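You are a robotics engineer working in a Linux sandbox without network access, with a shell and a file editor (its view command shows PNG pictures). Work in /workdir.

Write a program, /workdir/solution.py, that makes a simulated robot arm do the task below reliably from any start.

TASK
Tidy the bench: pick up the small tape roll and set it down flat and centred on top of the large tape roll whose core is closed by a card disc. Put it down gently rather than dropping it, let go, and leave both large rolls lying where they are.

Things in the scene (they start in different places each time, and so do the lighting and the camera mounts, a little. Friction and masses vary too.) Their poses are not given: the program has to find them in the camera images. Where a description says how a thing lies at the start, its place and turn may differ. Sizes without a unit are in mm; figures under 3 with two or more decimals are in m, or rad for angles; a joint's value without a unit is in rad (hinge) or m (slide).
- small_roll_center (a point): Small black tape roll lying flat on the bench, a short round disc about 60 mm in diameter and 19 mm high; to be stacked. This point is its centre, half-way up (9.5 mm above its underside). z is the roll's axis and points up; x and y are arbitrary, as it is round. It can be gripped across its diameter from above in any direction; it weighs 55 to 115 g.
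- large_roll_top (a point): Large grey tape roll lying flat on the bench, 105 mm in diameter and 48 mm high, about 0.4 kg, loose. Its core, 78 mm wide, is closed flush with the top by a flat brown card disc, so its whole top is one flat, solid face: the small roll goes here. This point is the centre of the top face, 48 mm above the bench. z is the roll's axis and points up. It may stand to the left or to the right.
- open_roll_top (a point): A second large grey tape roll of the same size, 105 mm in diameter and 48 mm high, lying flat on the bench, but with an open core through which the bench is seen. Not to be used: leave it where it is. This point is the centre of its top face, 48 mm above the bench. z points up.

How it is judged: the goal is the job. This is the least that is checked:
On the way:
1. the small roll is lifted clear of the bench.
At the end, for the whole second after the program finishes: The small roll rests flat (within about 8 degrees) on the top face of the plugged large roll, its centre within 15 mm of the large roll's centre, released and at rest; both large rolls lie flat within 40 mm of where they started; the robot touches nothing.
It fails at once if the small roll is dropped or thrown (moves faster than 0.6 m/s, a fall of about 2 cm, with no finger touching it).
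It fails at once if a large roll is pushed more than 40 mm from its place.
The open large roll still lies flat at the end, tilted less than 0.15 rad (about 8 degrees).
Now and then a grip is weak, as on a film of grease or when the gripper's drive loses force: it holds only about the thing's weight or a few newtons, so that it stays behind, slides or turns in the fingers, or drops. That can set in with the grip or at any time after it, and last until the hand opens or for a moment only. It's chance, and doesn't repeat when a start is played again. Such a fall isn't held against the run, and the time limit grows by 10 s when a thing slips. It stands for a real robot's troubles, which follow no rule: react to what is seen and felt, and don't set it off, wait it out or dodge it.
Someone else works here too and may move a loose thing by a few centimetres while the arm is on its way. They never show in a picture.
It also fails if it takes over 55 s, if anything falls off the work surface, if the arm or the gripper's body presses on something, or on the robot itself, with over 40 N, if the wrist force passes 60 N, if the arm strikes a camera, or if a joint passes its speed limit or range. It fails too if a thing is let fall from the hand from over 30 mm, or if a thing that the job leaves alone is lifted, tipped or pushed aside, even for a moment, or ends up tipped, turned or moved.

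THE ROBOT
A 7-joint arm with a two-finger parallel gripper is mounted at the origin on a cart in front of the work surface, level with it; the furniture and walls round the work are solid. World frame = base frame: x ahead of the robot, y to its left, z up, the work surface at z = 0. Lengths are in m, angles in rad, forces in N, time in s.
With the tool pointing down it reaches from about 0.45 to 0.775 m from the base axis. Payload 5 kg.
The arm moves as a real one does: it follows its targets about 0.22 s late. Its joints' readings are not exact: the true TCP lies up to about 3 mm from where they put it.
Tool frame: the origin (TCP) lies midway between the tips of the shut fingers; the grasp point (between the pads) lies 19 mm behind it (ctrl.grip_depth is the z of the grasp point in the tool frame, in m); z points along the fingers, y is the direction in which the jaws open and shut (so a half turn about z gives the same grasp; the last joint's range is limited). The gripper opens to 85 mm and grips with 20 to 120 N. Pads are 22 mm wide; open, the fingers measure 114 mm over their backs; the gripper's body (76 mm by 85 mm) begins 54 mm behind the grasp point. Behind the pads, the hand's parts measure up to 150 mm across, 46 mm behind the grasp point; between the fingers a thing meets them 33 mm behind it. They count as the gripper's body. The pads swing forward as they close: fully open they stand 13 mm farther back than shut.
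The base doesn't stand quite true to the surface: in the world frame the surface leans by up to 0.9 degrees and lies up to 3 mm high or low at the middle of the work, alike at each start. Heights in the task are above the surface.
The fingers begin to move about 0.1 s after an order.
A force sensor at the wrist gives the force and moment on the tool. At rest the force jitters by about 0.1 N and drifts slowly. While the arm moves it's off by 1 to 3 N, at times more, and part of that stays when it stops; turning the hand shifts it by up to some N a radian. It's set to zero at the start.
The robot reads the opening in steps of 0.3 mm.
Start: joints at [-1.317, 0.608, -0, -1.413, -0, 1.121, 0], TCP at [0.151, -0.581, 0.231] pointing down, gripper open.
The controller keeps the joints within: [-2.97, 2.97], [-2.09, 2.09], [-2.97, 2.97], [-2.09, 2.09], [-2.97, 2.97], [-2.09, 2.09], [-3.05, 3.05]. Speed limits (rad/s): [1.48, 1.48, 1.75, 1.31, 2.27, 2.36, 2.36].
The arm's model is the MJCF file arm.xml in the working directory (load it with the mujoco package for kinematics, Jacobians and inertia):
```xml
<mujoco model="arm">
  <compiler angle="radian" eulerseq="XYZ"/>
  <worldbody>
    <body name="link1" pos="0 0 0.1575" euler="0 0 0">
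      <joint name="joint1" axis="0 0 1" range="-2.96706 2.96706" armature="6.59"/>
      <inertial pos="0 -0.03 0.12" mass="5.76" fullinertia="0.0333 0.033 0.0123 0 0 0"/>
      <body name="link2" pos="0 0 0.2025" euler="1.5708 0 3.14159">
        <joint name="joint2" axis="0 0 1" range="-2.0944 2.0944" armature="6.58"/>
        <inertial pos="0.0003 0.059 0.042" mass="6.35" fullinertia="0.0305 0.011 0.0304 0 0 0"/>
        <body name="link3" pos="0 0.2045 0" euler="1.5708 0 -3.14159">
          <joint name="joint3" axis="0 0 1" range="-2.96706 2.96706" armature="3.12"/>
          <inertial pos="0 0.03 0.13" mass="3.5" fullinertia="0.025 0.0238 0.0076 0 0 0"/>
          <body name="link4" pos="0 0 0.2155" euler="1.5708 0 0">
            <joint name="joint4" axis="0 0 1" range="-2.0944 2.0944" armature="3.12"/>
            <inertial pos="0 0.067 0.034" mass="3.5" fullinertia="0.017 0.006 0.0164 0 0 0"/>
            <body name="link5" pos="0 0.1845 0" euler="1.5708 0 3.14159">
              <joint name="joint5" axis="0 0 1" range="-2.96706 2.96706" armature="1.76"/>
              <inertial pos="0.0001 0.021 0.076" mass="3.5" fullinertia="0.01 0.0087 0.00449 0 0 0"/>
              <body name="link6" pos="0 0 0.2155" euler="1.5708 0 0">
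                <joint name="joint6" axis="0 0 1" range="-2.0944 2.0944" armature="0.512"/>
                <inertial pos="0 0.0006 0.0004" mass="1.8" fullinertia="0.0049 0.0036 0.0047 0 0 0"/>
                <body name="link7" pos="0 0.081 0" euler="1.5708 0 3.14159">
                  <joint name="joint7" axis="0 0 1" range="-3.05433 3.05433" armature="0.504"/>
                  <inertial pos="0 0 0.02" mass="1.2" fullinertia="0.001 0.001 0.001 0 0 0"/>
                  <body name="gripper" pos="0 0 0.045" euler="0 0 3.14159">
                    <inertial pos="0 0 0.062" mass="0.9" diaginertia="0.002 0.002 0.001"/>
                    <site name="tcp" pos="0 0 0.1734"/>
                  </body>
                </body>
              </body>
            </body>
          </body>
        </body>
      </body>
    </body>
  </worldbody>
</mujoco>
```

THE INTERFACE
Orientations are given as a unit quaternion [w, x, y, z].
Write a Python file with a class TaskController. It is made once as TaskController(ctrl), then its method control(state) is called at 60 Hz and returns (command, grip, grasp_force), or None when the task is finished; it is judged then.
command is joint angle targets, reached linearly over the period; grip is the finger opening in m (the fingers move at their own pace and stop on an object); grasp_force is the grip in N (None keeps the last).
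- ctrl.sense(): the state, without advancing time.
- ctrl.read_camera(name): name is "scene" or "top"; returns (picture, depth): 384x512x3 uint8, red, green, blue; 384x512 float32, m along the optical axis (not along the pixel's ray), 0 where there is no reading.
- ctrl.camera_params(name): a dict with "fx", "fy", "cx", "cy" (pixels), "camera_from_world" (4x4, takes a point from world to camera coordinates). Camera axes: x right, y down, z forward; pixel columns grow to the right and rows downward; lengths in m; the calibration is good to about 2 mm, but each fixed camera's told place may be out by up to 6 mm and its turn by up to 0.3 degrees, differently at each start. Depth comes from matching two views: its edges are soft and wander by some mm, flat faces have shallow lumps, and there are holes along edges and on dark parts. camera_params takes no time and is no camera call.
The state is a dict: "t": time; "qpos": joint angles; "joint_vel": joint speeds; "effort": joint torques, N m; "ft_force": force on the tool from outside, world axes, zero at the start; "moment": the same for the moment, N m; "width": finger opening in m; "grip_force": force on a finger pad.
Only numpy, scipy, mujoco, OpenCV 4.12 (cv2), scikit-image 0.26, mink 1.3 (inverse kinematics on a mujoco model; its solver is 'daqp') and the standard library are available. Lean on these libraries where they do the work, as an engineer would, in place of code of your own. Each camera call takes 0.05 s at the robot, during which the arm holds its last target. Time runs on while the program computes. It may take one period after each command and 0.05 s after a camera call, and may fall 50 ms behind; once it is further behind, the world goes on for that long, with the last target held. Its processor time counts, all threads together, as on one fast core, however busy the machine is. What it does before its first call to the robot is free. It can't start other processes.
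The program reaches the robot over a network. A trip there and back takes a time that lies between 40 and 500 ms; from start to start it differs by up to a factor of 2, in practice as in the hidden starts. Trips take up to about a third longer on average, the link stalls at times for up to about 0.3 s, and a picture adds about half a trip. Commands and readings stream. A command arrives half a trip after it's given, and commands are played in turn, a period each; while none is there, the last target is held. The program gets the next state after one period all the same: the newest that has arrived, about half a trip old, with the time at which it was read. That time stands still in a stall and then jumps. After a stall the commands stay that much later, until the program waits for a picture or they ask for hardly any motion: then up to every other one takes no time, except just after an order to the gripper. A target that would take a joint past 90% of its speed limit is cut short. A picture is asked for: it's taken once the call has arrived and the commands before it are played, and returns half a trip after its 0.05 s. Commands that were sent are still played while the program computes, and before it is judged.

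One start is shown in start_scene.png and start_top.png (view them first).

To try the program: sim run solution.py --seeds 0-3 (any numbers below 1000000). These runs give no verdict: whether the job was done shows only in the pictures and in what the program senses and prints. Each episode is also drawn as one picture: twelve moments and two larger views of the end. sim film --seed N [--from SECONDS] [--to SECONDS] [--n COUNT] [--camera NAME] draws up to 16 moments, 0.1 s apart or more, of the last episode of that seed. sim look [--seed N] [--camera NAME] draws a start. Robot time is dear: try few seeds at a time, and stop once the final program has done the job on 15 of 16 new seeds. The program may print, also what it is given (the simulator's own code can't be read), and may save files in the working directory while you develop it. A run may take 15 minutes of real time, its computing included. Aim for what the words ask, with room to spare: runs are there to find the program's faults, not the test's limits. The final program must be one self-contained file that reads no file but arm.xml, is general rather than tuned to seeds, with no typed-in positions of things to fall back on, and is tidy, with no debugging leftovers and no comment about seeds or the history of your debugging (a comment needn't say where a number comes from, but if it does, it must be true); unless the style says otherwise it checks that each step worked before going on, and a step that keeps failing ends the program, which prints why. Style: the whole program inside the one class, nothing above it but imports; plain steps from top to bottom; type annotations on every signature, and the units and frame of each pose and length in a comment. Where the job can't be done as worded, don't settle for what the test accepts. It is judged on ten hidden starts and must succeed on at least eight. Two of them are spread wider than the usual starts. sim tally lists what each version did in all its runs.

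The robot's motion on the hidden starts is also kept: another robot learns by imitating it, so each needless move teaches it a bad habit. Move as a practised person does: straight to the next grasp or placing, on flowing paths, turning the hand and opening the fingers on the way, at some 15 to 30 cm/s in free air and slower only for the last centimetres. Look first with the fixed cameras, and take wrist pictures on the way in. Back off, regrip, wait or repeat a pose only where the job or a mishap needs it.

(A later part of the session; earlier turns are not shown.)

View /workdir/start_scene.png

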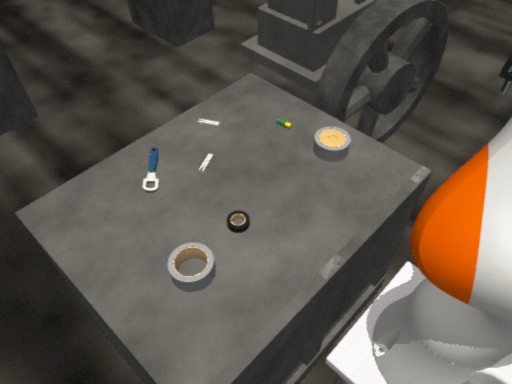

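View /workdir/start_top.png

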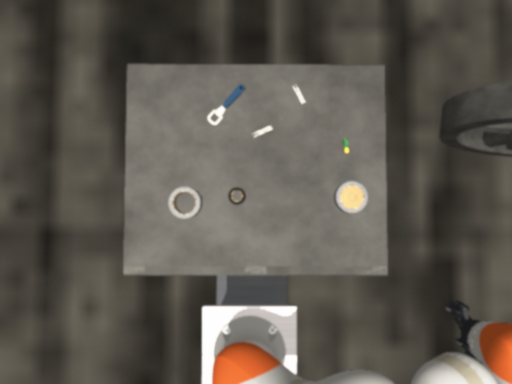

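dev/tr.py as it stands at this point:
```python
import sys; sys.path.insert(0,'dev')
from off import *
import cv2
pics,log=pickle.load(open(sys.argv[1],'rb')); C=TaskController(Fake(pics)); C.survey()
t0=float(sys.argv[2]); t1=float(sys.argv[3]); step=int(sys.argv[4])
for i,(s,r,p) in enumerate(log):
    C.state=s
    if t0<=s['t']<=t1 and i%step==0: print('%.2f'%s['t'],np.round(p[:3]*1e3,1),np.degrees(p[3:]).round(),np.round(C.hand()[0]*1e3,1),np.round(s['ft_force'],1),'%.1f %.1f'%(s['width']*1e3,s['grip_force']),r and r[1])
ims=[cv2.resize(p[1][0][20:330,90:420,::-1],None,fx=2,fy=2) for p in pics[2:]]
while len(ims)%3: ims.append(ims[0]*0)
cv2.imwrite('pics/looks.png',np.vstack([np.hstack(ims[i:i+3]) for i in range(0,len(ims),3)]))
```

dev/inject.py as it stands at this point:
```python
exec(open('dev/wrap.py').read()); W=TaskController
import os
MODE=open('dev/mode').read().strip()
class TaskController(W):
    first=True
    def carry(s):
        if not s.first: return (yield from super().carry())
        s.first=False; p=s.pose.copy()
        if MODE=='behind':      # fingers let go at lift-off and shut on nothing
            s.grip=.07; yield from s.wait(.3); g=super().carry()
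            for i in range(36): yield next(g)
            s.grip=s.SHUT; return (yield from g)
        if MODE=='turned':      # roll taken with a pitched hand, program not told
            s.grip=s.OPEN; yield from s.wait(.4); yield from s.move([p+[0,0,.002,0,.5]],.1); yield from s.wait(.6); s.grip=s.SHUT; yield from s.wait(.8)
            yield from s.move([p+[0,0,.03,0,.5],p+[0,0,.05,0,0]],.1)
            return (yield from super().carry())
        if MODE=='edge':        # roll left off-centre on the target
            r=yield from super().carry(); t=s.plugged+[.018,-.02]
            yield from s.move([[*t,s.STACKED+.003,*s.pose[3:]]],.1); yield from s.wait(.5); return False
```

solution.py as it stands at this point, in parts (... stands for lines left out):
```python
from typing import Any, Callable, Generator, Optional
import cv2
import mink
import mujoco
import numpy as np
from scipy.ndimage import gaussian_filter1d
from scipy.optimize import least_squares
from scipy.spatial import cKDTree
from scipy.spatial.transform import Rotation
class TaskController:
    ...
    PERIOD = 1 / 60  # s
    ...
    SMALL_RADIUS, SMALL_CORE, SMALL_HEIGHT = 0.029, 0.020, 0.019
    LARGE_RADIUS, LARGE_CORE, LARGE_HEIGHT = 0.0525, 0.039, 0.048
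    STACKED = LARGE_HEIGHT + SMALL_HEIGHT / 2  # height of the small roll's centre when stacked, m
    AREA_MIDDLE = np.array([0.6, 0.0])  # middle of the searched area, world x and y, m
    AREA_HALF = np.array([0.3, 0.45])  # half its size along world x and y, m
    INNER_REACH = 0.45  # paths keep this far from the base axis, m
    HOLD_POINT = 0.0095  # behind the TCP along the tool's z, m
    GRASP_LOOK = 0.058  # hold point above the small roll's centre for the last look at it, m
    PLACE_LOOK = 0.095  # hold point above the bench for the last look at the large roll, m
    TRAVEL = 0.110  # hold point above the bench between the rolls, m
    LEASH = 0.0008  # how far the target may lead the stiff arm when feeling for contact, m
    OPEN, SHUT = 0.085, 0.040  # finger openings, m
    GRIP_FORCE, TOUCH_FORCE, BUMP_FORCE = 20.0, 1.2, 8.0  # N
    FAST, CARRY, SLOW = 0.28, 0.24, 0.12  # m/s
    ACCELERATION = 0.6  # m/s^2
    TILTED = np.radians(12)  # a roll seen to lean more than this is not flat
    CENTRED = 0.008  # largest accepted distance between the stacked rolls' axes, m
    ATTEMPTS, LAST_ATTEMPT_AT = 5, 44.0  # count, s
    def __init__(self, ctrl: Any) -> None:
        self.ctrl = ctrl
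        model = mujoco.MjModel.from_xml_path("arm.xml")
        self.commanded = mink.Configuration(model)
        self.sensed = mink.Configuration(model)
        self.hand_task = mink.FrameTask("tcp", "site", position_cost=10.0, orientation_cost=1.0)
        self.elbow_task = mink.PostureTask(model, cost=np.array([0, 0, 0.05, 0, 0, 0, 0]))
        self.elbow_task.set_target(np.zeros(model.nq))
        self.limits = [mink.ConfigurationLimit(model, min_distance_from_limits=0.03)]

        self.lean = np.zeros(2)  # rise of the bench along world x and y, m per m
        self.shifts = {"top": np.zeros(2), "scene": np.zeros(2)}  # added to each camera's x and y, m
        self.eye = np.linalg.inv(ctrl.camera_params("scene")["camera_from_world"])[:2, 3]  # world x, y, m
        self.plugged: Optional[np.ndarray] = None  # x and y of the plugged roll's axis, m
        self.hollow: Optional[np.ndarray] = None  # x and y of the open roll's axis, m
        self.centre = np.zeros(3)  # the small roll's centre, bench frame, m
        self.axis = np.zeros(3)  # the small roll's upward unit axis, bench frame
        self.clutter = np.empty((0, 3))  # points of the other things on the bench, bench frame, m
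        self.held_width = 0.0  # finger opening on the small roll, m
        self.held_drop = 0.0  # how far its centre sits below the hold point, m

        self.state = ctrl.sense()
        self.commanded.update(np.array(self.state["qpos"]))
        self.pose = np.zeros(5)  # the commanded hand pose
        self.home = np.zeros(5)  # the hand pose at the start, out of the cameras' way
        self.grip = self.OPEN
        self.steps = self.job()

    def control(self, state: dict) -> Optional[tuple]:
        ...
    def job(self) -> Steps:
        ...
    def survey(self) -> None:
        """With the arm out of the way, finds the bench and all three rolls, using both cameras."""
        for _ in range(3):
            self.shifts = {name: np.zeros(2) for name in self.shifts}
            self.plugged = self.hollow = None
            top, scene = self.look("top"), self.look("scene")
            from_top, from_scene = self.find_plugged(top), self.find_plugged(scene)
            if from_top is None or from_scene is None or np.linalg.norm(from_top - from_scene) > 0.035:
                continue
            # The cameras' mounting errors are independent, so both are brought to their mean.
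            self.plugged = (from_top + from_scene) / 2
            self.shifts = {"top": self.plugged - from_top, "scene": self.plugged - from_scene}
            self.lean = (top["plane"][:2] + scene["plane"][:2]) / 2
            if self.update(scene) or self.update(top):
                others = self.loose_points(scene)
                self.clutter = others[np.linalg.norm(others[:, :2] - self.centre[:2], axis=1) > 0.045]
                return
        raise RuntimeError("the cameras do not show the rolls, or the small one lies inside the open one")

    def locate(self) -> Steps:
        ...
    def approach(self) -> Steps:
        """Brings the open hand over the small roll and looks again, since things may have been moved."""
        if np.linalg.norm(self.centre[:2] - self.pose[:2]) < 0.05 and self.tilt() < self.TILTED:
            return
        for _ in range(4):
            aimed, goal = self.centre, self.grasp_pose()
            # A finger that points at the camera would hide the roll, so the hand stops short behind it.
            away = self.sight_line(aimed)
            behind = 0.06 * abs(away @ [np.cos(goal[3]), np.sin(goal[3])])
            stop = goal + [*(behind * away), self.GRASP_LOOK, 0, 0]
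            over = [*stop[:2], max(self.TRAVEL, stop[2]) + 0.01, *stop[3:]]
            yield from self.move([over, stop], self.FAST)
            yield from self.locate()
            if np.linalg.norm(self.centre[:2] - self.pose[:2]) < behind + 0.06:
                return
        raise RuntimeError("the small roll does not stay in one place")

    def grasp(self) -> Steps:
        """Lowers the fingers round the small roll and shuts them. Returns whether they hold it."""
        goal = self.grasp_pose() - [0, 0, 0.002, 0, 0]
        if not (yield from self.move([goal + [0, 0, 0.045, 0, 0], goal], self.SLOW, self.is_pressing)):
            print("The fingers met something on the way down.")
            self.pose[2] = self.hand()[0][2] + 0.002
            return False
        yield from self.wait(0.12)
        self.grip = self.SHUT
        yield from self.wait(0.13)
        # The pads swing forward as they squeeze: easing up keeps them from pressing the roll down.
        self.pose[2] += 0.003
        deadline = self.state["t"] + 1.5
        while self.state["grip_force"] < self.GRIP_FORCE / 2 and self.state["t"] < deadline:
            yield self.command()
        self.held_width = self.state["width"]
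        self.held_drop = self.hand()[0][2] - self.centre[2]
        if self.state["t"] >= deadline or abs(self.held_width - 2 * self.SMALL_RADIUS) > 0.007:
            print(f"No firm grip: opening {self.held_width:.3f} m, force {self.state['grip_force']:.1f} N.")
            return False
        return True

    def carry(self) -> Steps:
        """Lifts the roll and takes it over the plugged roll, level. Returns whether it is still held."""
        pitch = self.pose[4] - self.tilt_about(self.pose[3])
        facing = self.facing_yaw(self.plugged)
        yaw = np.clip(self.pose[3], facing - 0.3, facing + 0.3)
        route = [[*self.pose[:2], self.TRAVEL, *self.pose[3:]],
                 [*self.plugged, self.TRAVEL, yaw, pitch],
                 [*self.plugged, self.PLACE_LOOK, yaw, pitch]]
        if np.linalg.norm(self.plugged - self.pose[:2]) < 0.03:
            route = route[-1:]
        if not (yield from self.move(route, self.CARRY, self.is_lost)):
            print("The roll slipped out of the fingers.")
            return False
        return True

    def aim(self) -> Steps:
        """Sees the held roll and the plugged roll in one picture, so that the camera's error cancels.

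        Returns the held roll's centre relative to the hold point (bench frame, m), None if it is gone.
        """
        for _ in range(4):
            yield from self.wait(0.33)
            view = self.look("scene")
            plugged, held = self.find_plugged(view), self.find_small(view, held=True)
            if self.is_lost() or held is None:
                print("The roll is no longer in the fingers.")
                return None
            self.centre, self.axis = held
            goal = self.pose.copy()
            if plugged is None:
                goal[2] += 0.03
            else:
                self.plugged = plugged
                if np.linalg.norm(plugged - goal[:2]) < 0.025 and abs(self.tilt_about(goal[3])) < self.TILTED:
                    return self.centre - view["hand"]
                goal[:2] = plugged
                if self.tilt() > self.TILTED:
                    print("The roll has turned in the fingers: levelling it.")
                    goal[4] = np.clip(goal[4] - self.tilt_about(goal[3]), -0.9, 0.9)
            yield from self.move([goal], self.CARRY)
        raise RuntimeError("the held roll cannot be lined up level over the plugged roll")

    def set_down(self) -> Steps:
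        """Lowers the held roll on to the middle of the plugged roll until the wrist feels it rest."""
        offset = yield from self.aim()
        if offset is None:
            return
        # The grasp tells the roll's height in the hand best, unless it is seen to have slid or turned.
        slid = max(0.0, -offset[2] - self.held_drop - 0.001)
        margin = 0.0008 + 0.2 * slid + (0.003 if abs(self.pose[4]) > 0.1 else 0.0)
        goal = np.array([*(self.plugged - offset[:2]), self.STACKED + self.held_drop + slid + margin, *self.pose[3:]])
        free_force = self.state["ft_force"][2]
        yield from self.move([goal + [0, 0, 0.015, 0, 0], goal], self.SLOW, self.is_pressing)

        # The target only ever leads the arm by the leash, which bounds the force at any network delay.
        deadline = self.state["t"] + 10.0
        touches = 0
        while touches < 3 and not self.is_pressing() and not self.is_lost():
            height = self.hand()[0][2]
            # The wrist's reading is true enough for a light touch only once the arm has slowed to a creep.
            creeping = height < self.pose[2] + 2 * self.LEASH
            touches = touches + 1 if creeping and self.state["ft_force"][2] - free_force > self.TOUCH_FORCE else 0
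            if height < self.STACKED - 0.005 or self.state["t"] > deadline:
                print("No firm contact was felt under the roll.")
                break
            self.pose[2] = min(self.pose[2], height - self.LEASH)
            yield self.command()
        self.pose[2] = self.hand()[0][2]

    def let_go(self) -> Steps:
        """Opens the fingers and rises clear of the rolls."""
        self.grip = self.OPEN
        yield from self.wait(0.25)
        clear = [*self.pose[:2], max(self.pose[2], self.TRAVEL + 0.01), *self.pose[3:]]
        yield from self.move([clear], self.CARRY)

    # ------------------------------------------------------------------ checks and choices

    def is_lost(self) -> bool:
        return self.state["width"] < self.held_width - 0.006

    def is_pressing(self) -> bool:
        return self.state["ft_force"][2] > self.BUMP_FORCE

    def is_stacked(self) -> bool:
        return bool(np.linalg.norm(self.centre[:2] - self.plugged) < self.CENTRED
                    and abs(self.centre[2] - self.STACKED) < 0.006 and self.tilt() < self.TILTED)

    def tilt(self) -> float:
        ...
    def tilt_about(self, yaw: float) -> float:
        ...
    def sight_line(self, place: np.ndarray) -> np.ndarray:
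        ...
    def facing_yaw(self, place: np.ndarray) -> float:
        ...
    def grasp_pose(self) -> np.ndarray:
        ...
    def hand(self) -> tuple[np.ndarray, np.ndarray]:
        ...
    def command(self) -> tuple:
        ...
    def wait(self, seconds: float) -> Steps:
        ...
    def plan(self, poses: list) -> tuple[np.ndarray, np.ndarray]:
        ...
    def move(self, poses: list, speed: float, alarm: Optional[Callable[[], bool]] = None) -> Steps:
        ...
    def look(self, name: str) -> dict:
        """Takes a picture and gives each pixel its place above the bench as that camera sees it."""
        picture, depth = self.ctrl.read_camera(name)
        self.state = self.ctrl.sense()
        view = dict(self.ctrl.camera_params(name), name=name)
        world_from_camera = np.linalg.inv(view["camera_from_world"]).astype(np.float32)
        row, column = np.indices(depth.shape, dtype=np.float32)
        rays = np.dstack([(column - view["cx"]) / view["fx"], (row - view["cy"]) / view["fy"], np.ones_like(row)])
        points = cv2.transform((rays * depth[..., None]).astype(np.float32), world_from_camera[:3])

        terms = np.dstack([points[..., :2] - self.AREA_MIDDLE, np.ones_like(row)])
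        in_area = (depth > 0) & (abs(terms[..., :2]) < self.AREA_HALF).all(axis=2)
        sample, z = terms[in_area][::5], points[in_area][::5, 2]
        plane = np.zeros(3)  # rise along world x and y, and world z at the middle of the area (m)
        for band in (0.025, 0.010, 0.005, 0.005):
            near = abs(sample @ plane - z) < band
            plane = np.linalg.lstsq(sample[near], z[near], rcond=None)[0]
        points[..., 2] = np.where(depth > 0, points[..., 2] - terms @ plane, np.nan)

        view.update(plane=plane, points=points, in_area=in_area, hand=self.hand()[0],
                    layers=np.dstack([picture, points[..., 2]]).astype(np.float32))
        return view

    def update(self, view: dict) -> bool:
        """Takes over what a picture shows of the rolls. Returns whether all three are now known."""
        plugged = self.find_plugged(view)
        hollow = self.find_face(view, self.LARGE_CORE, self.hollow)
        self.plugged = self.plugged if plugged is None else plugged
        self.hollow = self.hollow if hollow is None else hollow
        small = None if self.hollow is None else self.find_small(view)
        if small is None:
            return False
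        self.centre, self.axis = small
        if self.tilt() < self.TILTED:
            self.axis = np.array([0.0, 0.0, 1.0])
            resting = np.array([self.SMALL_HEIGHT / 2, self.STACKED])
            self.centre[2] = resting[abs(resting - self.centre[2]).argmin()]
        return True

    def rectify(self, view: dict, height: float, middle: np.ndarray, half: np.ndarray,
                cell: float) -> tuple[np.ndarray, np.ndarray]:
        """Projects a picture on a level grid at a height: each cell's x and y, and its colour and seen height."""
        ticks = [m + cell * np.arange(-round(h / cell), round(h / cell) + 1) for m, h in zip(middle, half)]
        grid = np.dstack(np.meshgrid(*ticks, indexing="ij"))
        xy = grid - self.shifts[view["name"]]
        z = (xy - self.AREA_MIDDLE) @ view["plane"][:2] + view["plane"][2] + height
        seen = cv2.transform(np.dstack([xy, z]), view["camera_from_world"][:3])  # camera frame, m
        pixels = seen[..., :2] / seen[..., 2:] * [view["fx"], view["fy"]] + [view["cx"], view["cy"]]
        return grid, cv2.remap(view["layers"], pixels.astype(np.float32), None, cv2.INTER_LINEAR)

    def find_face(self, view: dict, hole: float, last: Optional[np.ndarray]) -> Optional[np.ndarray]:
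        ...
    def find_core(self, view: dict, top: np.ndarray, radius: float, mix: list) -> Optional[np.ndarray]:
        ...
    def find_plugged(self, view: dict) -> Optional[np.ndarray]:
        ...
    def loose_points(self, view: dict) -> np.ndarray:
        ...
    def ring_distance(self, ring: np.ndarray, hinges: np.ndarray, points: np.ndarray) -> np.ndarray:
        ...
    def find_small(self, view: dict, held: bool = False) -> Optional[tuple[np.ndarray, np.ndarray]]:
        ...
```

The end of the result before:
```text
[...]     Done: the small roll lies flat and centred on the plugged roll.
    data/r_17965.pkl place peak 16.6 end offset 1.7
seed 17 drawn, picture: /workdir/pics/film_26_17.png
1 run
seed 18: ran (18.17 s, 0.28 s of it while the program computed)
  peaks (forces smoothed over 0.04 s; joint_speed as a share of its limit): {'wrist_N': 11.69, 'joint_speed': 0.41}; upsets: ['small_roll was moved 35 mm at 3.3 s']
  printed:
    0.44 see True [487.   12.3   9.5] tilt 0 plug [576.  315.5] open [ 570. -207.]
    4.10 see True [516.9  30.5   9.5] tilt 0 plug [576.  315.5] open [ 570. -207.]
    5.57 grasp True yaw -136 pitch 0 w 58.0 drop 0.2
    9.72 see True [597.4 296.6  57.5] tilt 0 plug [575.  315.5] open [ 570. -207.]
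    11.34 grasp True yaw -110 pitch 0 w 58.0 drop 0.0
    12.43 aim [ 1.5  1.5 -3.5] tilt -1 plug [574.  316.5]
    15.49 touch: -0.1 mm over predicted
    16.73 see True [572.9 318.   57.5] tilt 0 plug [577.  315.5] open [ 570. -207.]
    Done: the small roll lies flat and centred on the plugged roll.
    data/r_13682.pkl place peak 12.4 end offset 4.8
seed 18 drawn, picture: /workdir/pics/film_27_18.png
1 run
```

```bash
cd /workdir; python3 dev/tr.py data/r_17965.pkl 12 26 20; python3 dev/off.py data/r_17965.pkl -v
```

View /workdir/pics/looks.png

```text
12.07 [465.4  58.7  58. ] [-135.    4.] [465.3  58.3  55.2] [ 0.3 -0.4 -0.6] 57.7 21.6 0.04
12.38 [465.4  58.7  60.4] [-135.    0.] [465.3  58.3  57.7] [ 0.  -0.  -1.3] 57.7 21.6 0.04
12.73 [465.5  59.9  88.9] [-135.    0.] [465.3  58.5  60.8] [ 0.1  0.1 -1.2] 57.7 21.6 0.04
13.06 [470.9 126.3 110. ] [-135.    0.] [466.1  63.5  88.9] [ 0.4 -2.1  0.3] 57.7 21.6 0.04
13.38 [477.5 206.  110. ] [-135.    0.] [471.3 119.5 108.1] [-0.6 -0.4 -1.7] 57.7 21.6 0.04
13.73 [481.4 254.4  96.7] [-135.    0.] [478.3 203.  109.6] [0. 1. 0.] 57.7 21.6 0.04
14.07 [481.5 255.5  95. ] [-135.    0.] [481.2 249.3  98.6] [-0.1  0.8 -1.7] 57.7 21.6 0.04
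14.60 [481.6 255.5  95. ] [-135.    3.] [481.5 255.4  95. ] [ 0.1 -0.1 -0.7] 57.7 21.6 0.04
14.93 [481.9 255.5  95. ] [-135.   11.] [481.5 255.2  94.8] [-0.5  0.1 -1.2] 57.7 21.6 0.04
15.27 [482.2 255.5  95. ] [-135.   20.] [481.5 254.9  94.7] [ 0.1  0.1 -0.8] 57.7 21.6 0.04
15.59 [482.5 255.5  95. ] [-135.   27.] [481.5 254.7  94.4] [-0.1  0.1 -0.7] 57.7 21.6 0.04
15.93 [482.5 255.5  95. ] [-135.   28.] [481.9 255.1  94.6] [-0.3  0.2 -1.1] 57.7 21.6 0.04
16.46 [482.5 255.5  95. ] [-135.   28.] [482.5 255.5  95. ] [-0.   0.1  0.3] 60.2 0.0 0.085
16.79 [482.5 255.5 118.3] [-135.   28.] [482.5 255.5  96.1] [ 0.1 -0.1 -0.4] 85.0 0.0 0.085
17.42 [483.2 255.1 121. ] [-133.   25.] [482.5 255.5 119.6] [-0.2  0.2 -0.2] 85.0 0.0 0.085
17.75 [485.6 253.5 124.5] [-124.   17.] [483.  255.  120.9] [0.2 0.5 0.2] 85.0 0.0 0.085
18.07 [488.4 251.7 128.4] [-115.    7.] [484.6 252.9 123.6] [-0.  -0.2  0.2] 85.0 0.0 0.085
18.41 [491.2 249.9 132.4] [-105.   -3.] [487.8 250.5 127.5] [-0.7  0.2  0.2] 85.0 0.0 0.085
18.73 [493.9 248.1 136.4] [-96. -13.] [491.  249.  131.4] [-0.8 -0.4  0.6] 85.0 0.0 0.085
19.08 [496.7 246.2 140.4] [-86. -23.] [494.1 247.9 135.7] [ 0.1 -0.4 -0.2] 85.0 0.0 0.085
19.41 [499.5 244.4 144.3] [-77. -33.] [496.6 246.6 139.5] [-0.7 -0.4  0.3] 85.0 0.0 0.085
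19.75 [501.8 242.9 145.3] [-69. -42.] [499.3 245.  143.3] [-0.2 -0.1  0.2] 85.0 0.0 0.085
20.41 [502.1 242.9 137.9] [-68. -43.] [502.2 242.7 139. ] [-0.  -0.4  0.4] 85.0 0.0 0.085
20.74 [500.4 244.7 134.4] [-72. -39.] [501.9 243.1 137.4] [0.  0.1 0.2] 85.0 0.0 0.085
21.07 [498.6 246.6 130.8] [-77. -35.] [500.4 244.7 134.3] [ 0.4 -0.3  0.6] 85.0 0.0 0.085
21.41 [496.9 248.5 127.2] [-82. -31.] [498.7 246.6 130.7] [-0.  -0.5  0.7] 85.0 0.0 0.085
21.73 [495.1 250.4 123.6] [-86. -26.] [497.  248.5 127.2] [-0.6  0.   0.2] 85.0 0.0 0.085
22.07 [493.4 252.3 120. ] [-91. -22.] [495.2 250.4 123.5] [-0.4 -0.2  0.5] 85.0 0.0 0.085
22.40 [491.6 254.2 116.4] [-96. -18.] [493.5 252.3 120. ] [-0.7 -0.3  0.4] 85.0 0.0 0.085
22.74 [489.9 256.1 112.7] [-101.  -14.] [491.7 254.2 116.3] [-0.2 -0.1  0.3] 85.0 0.0 0.085
23.07 [488.1 258.  109.1] [-105.  -10.] [489.9 256.1 112.6] [-0.4 -0.1  0.5] 85.0 0.0 0.085
23.41 [486.4 259.9 105.5] [-110.   -6.] [488.3 257.8 109.3] [0.2 0.3 0.5] 85.0 0.0 0.085
23.73 [484.6 261.7  99.6] [-115.   -2.] [486.7 259.5 105.9] [ 0.1 -0.4 -0.3] 85.0 0.0 0.085
24.07 [484.  262.5  65.8] [-117.   -0.] [484.9 261.4  98.9] [0.1 0.1 0.7] 85.0 0.0 0.085
24.40 [483.9 262.5  55.5] [-117.    0.] [484.1 262.4  70.7] [ 0.  -0.5 -0.5] 85.0 0.0 0.04
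24.73 [483.9 262.5  58.5] [-117.    0.] [483.9 262.4  57.5] [-0.9 -1.1  0.7] 63.5 0.1 0.04
25.07 [482.9 258.2  84.8] [-117.    0.] [483.8 262.2  59.5] [ 0.2  0.6 -1.2] 57.7 21.6 0.04
25.41 [482.5 256.5  95. ] [-117.    0.] [483.1 258.4  83.9] [-0.2 -0.  -0.1] 57.7 21.6 0.04
25.93 [480.9 255.3  86.1] [-117.    0.] [482.5 256.5  94.8] [-0.3 -0.1 -1. ] 57.7 21.6 0.04
data/r_17965.pkl
      score [0.474 0.252] 0.83
      score [0.477 0.255] 0.69
      score [0.483 0.258] 0.86
      score [0.486 0.256] 0.8
      score [0.4785 0.2555] 0.84
      score [0.4815 0.2555] 0.8
      score [ 0.579 -0.225] 0.77
      fit 369 [ 0.4658  0.0586  0.0089 -0.0172 -0.0204] 0.9349593495934959
      score [0.4648 0.0596] 0.89
t 3.93 hand [0.4657 0.0565 0.0768]
      score [0.4785 0.2585] 0.86
      score [0.4815 0.2555] 0.8
      score [ 0.579 -0.225] 0.59
      fit 365 [ 0.4654  0.0587  0.0084  0.0159 -0.0255] 0.9205479452054794
      score [0.4654 0.0587] 0.88
 upd True [0.4654 0.0587 0.0095] [0. 0. 1.] [0.4815 0.2555] [ 0.579 -0.225]
t 14.34 hand [0.4814 0.2549 0.0953]
      score [0.4785 0.2585] 0.57
      score [0.4825 0.2555] 0.51
      fit 425 [ 0.4798  0.2591  0.0913 -0.4841] 0.8258823529411765
 held [0.4825 0.2555] (array([-1.7,  4.2, -4. ]), array([ 0.33, -0.33,  0.89]))
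t 16.24 hand [0.4824 0.2555 0.0949]
      score [0.4755 0.2555] 0.36
      score [0.4815 0.2565] 0.33
 held [0.4815 0.2565] None
t 17.08 hand [0.4826 0.2556 0.1133]
      score [0.4755 0.2585] 0.36
      score [0.4805 0.2555] 0.37
      score [ 0.534 -0.171] 0.03
      fit 137 [ 0.4612  0.2646  0.0803  0.5966 -1.5147] 0.7664233576642335
 upd True [0.4612 0.2646 0.0803] [0.9289 0.3659 0.0571] [0.4805 0.2555] [ 0.579 -0.225]
t 20.24 hand [0.5021 0.2429 0.1409]
      score [0.4775 0.2585] 0.69
      score [0.4825 0.2565] 0.71
      score [ 0.579 -0.3  ] 0.01
      fit 441 [ 0.4829  0.2635  0.0556  0.0064 -0.0194] 0.9591836734693877
      score [0.4839 0.2625] 0.92
 upd True [0.4839 0.2625 0.0575] [0. 0. 1.] [0.4825 0.2565] [ 0.579 -0.225]
t 25.79 hand [0.4825 0.2566 0.0945]
      score [0.4765 0.2565] 0.59
      score [0.4795 0.2565] 0.59
      fit 449 [0.4842 0.2603 0.0922 0.0542] 0.7750556792873051
      score [0.4832 0.2593] 0.91
 held [0.4795 0.2565] (array([ 0.7,  2.7, -2.3]), array([-0.05,  0.02,  1.  ]))
t 28.84 hand [0.4791 0.2539 0.1111]
      score [0.4795 0.2565] 0.69
      score [0.4825 0.2555] 0.79
      score [ 0.579 -0.225] 0.52
      fit 422 [ 0.4799  0.2571  0.0555  0.0023 -0.0278] 0.9691943127962085
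      score [0.4809 0.2561] 0.91
 upd True [0.4809 0.2561 0.0575] [0. 0. 1.] [0.4825 0.2555] [ 0.579 -0.225]
```

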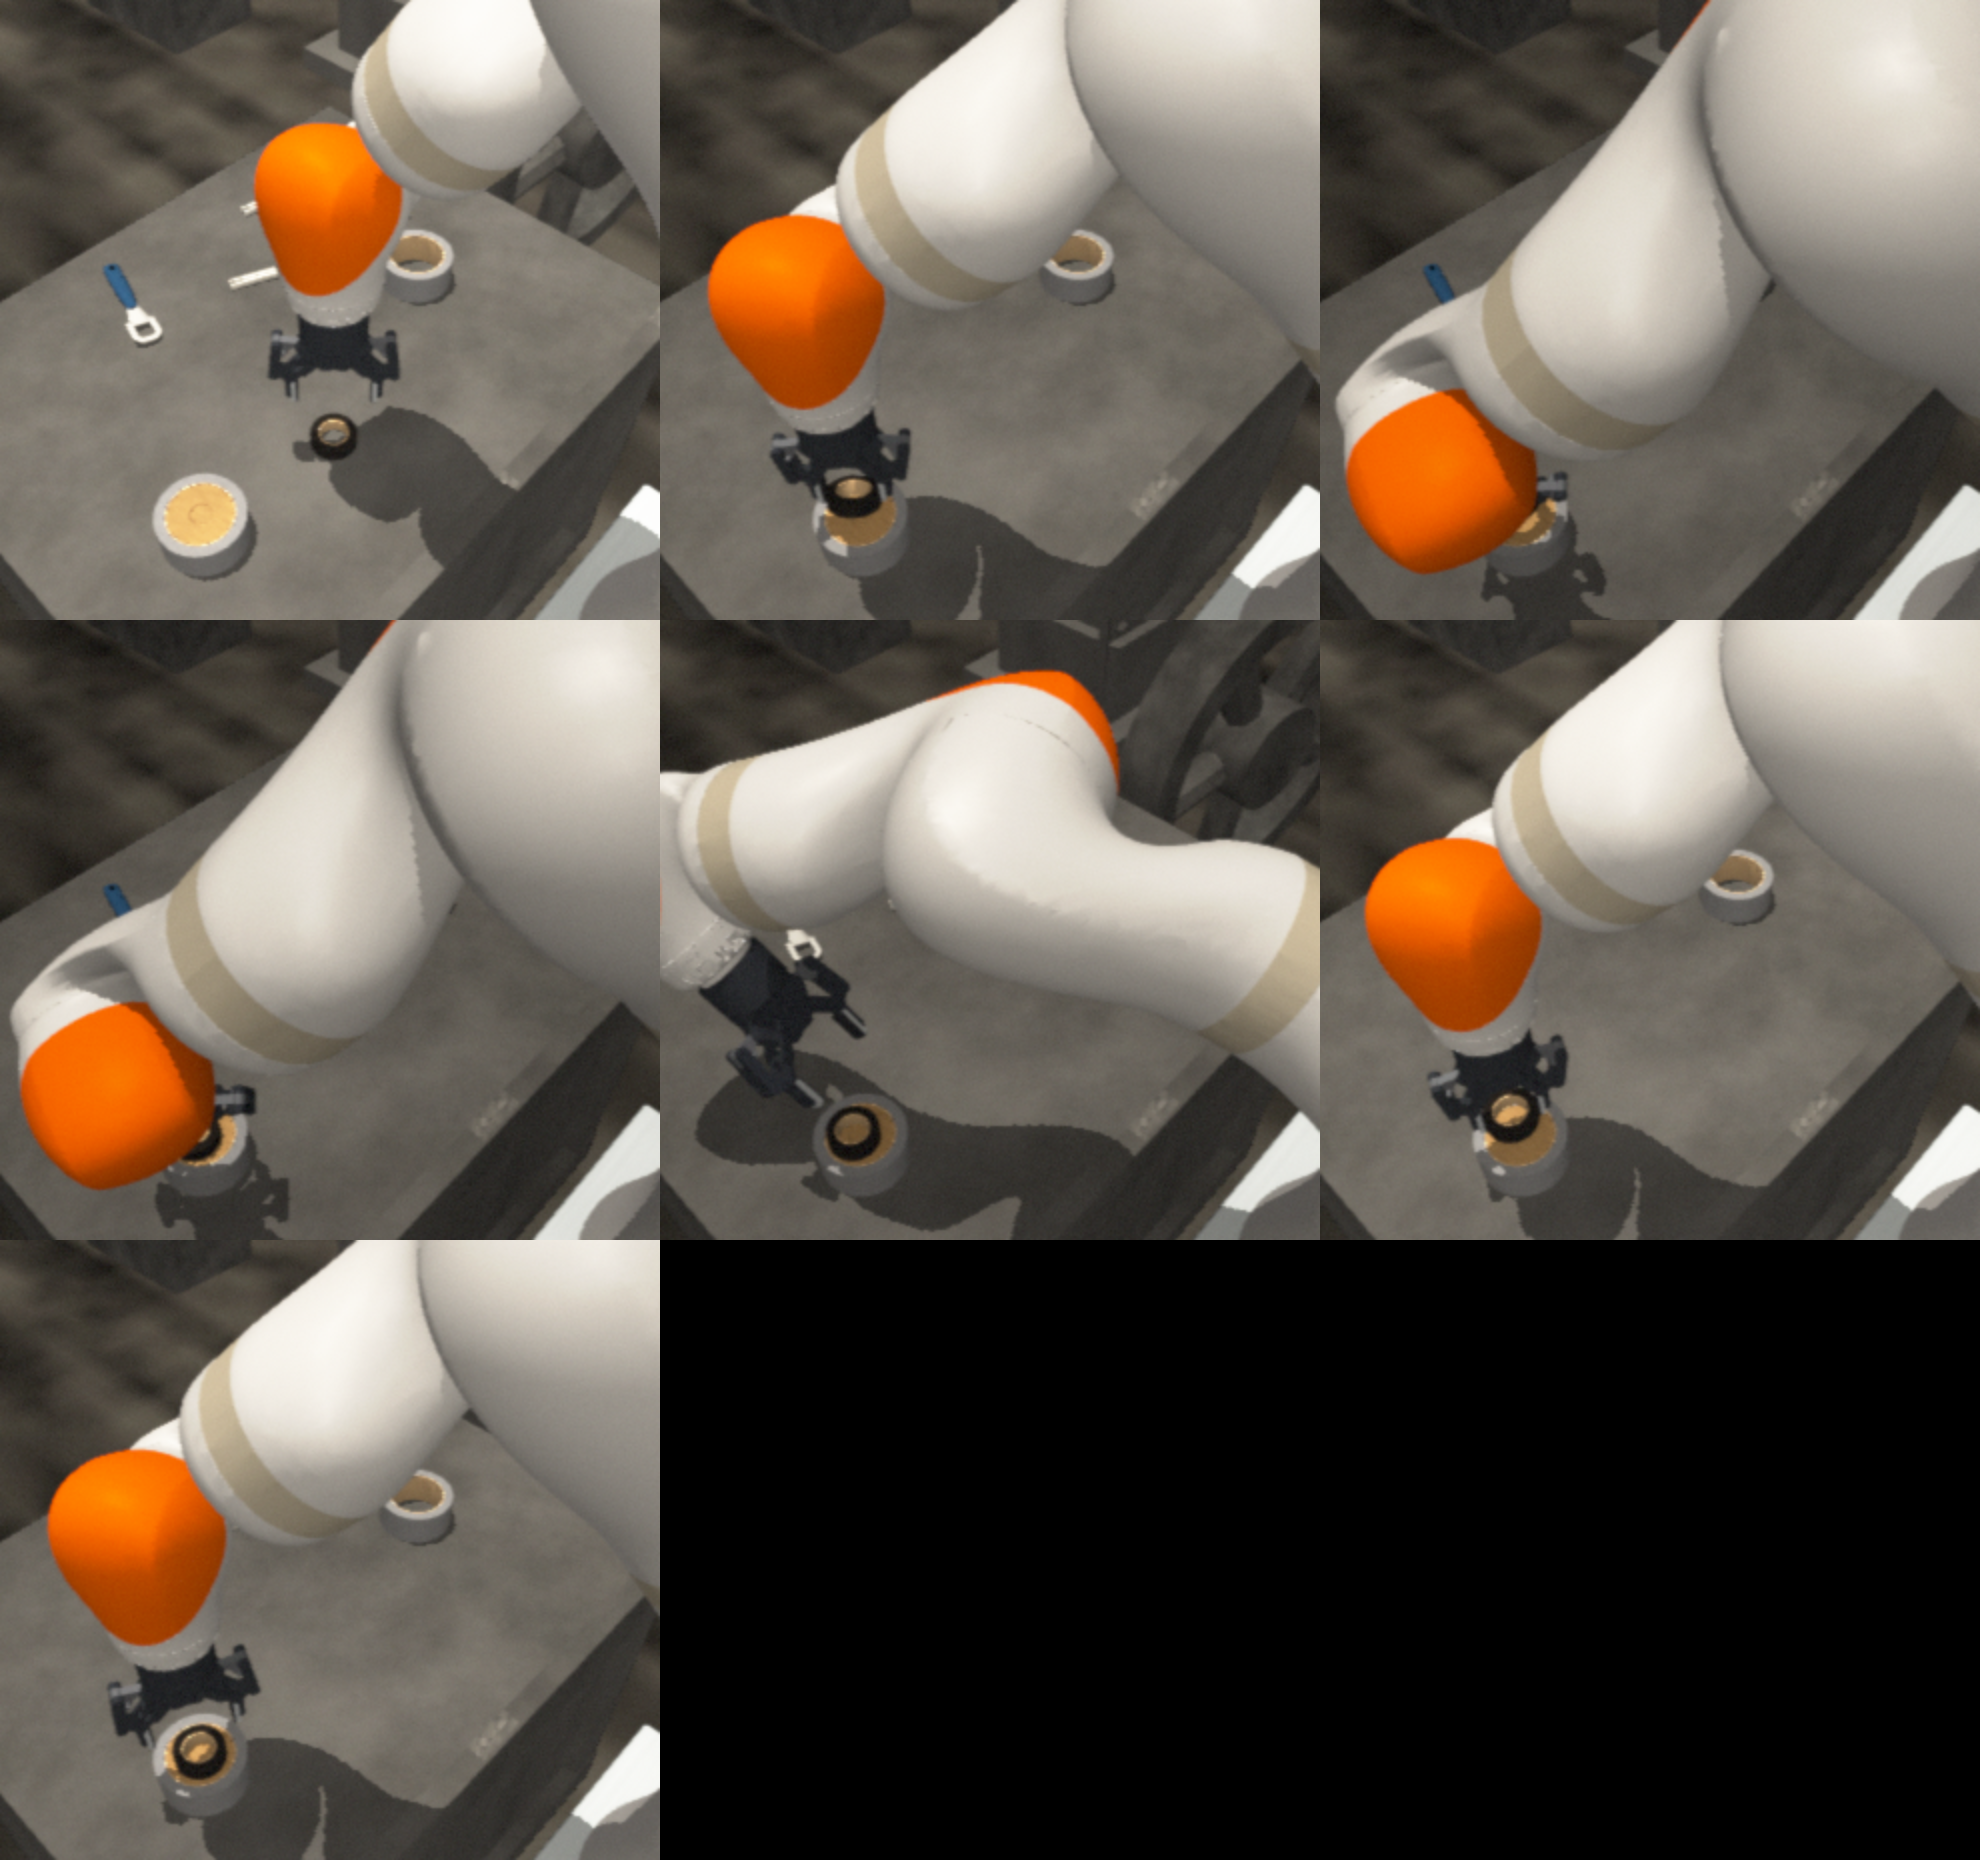

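```bash
cd /workdir; python3 - <<'E'
s=open('solution.py').read()
def R(a,b):
    global s
    assert s.count(a)==1,a
    s=s.replace(a,b)
i=s.index("    def carry(self)"); j=s.index("        # The target only ever leads")
s=s[:i]+'''    def carry(self) -> Steps:
        """Lifts the roll and takes it over the plugged roll. Returns whether it is still held."""
        facing = self.facing_yaw(self.plugged)
        yaw = np.clip(self.pose[3], facing - 0.3, facing + 0.3)
        route = [[*self.pose[:2], self.TRAVEL, *self.pose[3:]],
                 [*self.plugged, self.TRAVEL, yaw, 0.0],
                 [*self.plugged, self.PLACE_LOOK, yaw, 0.0]]
        if np.linalg.norm(self.plugged - self.pose[:2]) < 0.03:
            route = route[-1:]
        if not (yield from self.move(route, self.CARRY, self.is_lost)):
            print("The roll slipped out of the fingers.")
            return False
        return True

    def aim(self) -> Steps:
        """Looks at the plugged roll again from over it, following it if it was moved. Returns the view."""
        for _ in range(4):
            yield from self.wait(0.33)  # the arm catches up with its target
            view = self.look("scene")
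            plugged = self.find_plugged(view)
            goal = self.pose.copy()
            if plugged is None:
                goal[2] += 0.04
            else:
                self.plugged = goal[:2] = plugged
                if np.linalg.norm(plugged - self.pose[:2]) < 0.025:
                    return view
            yield from self.move([goal], self.CARRY)
        raise RuntimeError("the plugged roll cannot be seen under the hand")

    def placing_pose(self, view: dict) -> np.ndarray:
        """The hand pose that holds the roll level and centred, just clear of the plugged roll.

        Both rolls are measured in the same picture, so that the camera's mounting error cancels.
        """
        yaw, pitch = self.pose[3], 0.0
        held = self.find_small(view, held=True)
        if held is None:
            print("The held roll cannot be made out: feeling the way down.")
            return np.array([*self.plugged, self.STACKED + 0.010, yaw, pitch])
        self.centre, self.axis = held
        offset = self.centre - view["hand"]  # from the hold point to the roll's centre, bench frame, m
        clearance = 0.0008  # m
        if self.tilt() > self.TILTED:
            print("The roll is tilted in the fingers: levelling it.")
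            pitch = np.clip(-self.tilt_about(yaw), -0.9, 0.9)
            offset = Rotation.from_rotvec([pitch * np.cos(yaw), pitch * np.sin(yaw), 0]).apply(offset)
            clearance += 0.003 + self.SMALL_RADIUS * abs(np.sin(pitch + self.tilt_about(yaw)))
        # The grasp tells the roll's height in the hand best, unless it is seen to have slid down.
        slid = max(0.0, -offset[2] - self.held_drop - 0.001)
        height = self.STACKED + self.held_drop + 1.2 * slid + clearance
        return np.array([*(self.plugged - offset[:2]), height, yaw, pitch])

    def set_down(self) -> Steps:
        """Lowers the held roll on to the middle of the plugged roll until the wrist feels it rest."""
        view = yield from self.aim()
        if self.is_lost():
            print("The roll slipped out of the fingers.")
            return
        goal = self.placing_pose(view)
        free_force = self.state["ft_force"][2]
        yield from self.move([goal + [0, 0, 0.015, 0, 0], goal], self.SLOW, self.is_blocked_or_lost)

'''+s[j:]
R("while touches < 3 and not self.is_pressing() and not self.is_lost():","while touches < 3 and not self.is_blocked_or_lost():")
R("self.SLOW, self.is_pressing)","self.SLOW, self.is_blocked)")
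R("""    def is_pressing(self) -> bool:
        return self.state["ft_force"][2] > self.BUMP_FORCE
""","""    def is_blocked(self) -> bool:
        return self.state["ft_force"][2] > self.BUMP_FORCE

    def is_blocked_or_lost(self) -> bool:
        return self.is_blocked() or self.is_lost()
""")
R("""        clear = [*self.pose[:2], max(self.pose[2], self.TRAVEL + 0.01), *self.pose[3:]]
        yield from self.move([clear], self.CARRY)
""","""        clear = [*self.pose[:2], max(self.pose[2], self.TRAVEL + 0.01), *self.pose[3:]]
        yield from self.move([clear, [*clear[:4], 0.0]], self.CARRY)
""")
R("""            stop = goal + [*(behind * away), self.GRASP_LOOK, 0, 0]
""","""            stop = np.array([*(aimed[:2] + behind * away), aimed[2] + self.GRASP_LOOK, goal[3], 0.0])
""")
# plane kept from the survey
R("""        self.shifts = {"top": np.zeros(2), "scene": np.zeros(2)}  # added to each camera's x and y, m
""","""        self.shifts = {"top": np.zeros(2), "scene": np.zeros(2)}  # added to each camera's x and y, m
        self.planes: dict[str, np.ndarray] = {}  # the bench as each camera sees it, see fit_bench
""")
R("""            self.plugged = self.hollow = None
""","""            self.planes = {}
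            self.plugged = self.hollow = None
""")
R("""(top["plane"][:2] + scene["plane"][:2]) / 2""","""(self.planes["top"][:2] + self.planes["scene"][:2]) / 2""")
i=s.index("        sample, z = terms"); j=s.index("    def update(self")
s=s[:i]+'''        if name not in self.planes:
            self.planes[name] = self.fit_bench(terms[in_area][::5], points[in_area][::5, 2])
        points[..., 2] = np.where(depth > 0, points[..., 2] - terms @ self.planes[name], np.nan)

        view.update(points=points, in_area=in_area, hand=self.hand()[0],
                    layers=np.dstack([picture, points[..., 2]]).astype(np.float32))
        return view

    def fit_bench(self, terms: np.ndarray, z: np.ndarray) -> np.ndarray:
        """The bench's rise along world x and y (m per m) and its world z at the middle of the area (m)."""
        plane = np.zeros(3)
        for band in (0.025, 0.010, 0.005, 0.005):
            near = abs(terms @ plane - z) < band
            plane = np.linalg.lstsq(terms[near], z[near], rcond=None)[0]
        return plane

'''+s[j:]
R("""        z = (xy - self.AREA_MIDDLE) @ view["plane"][:2] + view["plane"][2] + height
""","""        plane = self.planes[view["name"]]
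        z = (xy - self.AREA_MIDDLE) @ plane[:2] + plane[2] + height
""")
open('solution.py','w').write(s)
w=open('dev/wrap.py').read()
i=w.index("    def aim"); j=w.index("    def set_down")
w=w[:i]+'''    def placing_pose(s,v):
        r=super().placing_pose(v); s.p('aim',(s.centre-v['hand'])*1e3,'tilt %.0f'%np.degrees(s.tilt_about(s.pose[3])),'plug',s.plugged*1e3,'start +%.1f'%((r[2]-s.STACKED-s.held_drop)*1e3)); return r
'''+w[j:]
open('dev/wrap.py','w').write(w)
E
cat >> dev/inject.py <<'E'
        if MODE=='lean':        # roll left leaning on the plugged roll's side
            d=p[:2]-s.plugged; d/=np.linalg.norm(d); yaw=np.arctan2(d[1],d[0])+np.pi/2; yaw=p[3]+(yaw-p[3]+np.pi/2)%np.pi-np.pi/2
            sg=np.sign(d@[np.sin(yaw),-np.cos(yaw)]); a=.85; t=s.plugged+d*(.0525+.029*np.cos(a)+.0095*np.sin(a)+.002); z=.029*np.sin(a)+.0095*np.cos(a)+.003
            yield from s.move([p+[0,0,.07,0,0],[*t,.08,yaw,sg*a],[*t,z,yaw,sg*a]],.15); yield from s.wait(.6); return False
E
python3 dev/off.py data/r*.pkl | grep -E "held|False"
echo turned > dev/mode; sim run dev/inject.py --seeds 17; echo lean > dev/mode; sim run dev/inject.py --seeds 1
```

```text
 held [0.574  0.3165] (array([ 1.5,  1.5, -3.4]), array([ 0.02, -0.01,  1.  ]))
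 held [ 0.551 -0.293] (array([ 0.7,  1.5, -5.2]), array([ 0.01, -0.01,  1.  ]))
 held [0.6375 0.3305] (array([ 2. ,  3.9, -0.3]), array([-0.03,  0.02,  1.  ]))
 held [ 0.555 -0.185] (array([ 5.2, -0. , -3.1]), array([-0.  ,  0.01,  1.  ]))
 held [0.4825 0.2555] (array([-1.7,  4.2, -4. ]), array([ 0.33, -0.33,  0.88]))
 held [0.4815 0.2565] None
 held [0.4795 0.2565] (array([ 0.7,  2.7, -2.2]), array([-0.05,  0.02,  1.  ]))
 held [0.5305 0.192 ] (array([-0.7, -2.1, -0.1]), array([-0.,  0.,  1.]))
 held [0.652 0.175] (array([ 2.7,  1.7, -1.6]), array([-0.01,  0.01,  1.  ]))
 held [ 0.583 -0.286] (array([-3.7,  1.4, -2.4]), array([-0.02,  0.03,  1.  ]))
 held [0.521  0.1435] (array([ 2.9, -1.2, -2.6]), array([ 0.02, -0.02,  1.  ]))
 held [ 0.6215 -0.143 ] (array([-0.6,  0.2, -3.1]), array([ 0.03, -0.04,  1.  ]))
 held [0.6545 0.165 ] (array([-0.1, -0.7, -1. ]), array([ 0.01, -0.  ,  1.  ]))
 held [ 0.561  -0.2325] (array([ 0.5, -0.6, -1.1]), array([ 0.03, -0.04,  1.  ]))
 held [0.6265 0.2275] (array([-3.5, -4.7, -4.3]), array([ 0.03, -0.03,  1.  ]))
 held [ 0.5025 -0.2715] (array([ 1.1,  3. , -2.4]), array([-0.,  0.,  1.]))
 held [ 0.5015 -0.2705] (array([ 0.9,  5.8, -2.8]), array([ 0.16, -0.17,  0.97]))
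 held [ 0.5015 -0.2705] (array([ 0.6,  2.4, -2.6]), array([-0.01,  0.01,  1.  ]))
 held [ 0.512 -0.174] (array([ 0.1,  1.7, -3. ]), array([ 0.03, -0.03,  1.  ]))
 held [ 0.5045 -0.1345] (array([ 0.2,  1.9, -0.9]), array([ 0., -0.,  1.]))
 held [0.5885 0.2355] (array([ 0.8, -3.7, -3.9]), array([ 0.01, -0.  ,  1.  ]))
seed 17: ran (23.32 s, 0.17 s of it while the program computed)
  peaks (forces smoothed over 0.04 s; joint_speed as a share of its limit): {'wrist_N': 8.62, 'joint_speed': 0.45}
  printed:
    0.33 see True [464.8  59.6   9.5] tilt 0 plug [481.5 255.5] open [ 579. -225.]
    3.93 see True [465.4  58.7   9.5] tilt 0 plug [481.5 255.5] open [ 579. -225.]
    5.15 grasp True yaw -135 pitch 0 w 58.0 drop 0.2
    The roll is tilted in the fingers: levelling it.
    14.28 aim [-1.8  4.1 -3.9] tilt -29 plug [480.5 255.5] start +8.9
    19.81 touch: 2.8 mm over predicted
    21.89 see True [482.  255.5  57.5] tilt 0 plug [482.5 255.5] open [ 579. -225.]
    Done: the small roll lies flat and centred on the plugged roll.
    data/r_17965.pkl place peak 8.5 end offset 0.5
seed 17 drawn, picture: /workdir/pics/film_28_17.png
1 run
seed 1: ran (21.53 s, 0.26 s of it while the program computed)
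  peaks (forces smoothed over 0.04 s; joint_speed as a share of its limit): {'wrist_N': 11.17, 'joint_speed': 0.42}
  printed:
    0.33 see True [592.3  89.1   9.5] tilt 0 plug [ 599.  -177.5] open [576. 222.]
    4.15 see True [591.9  89.9   9.5] tilt 0 plug [ 599.  -177.5] open [576. 222.]
    5.47 grasp True yaw -145 pitch 0 w 58.0 drop 0.0
    13.07 see True [594.2 -89.6   9.5] tilt 0 plug [ 599.  -177.5] open [576. 222.]
    14.78 grasp True yaw -172 pitch 0 w 58.0 drop 0.0
    16.52 aim [ 3.4 -1.7 -2.7] tilt -4 plug [ 597.  -175.5] start +2.8
    19.02 touch: -0.3 mm over predicted
    20.10 see True [ 594.8 -173.6   57.5] tilt 0 plug [ 599.  -178.5] open [576. 222.]
    Done: the small roll lies flat and centred on the plugged roll.
    data/r_27391.pkl place peak 12.0 end offset 6.4
seed 1 drawn, picture: /workdir/pics/film_29_1.png
1 run
```

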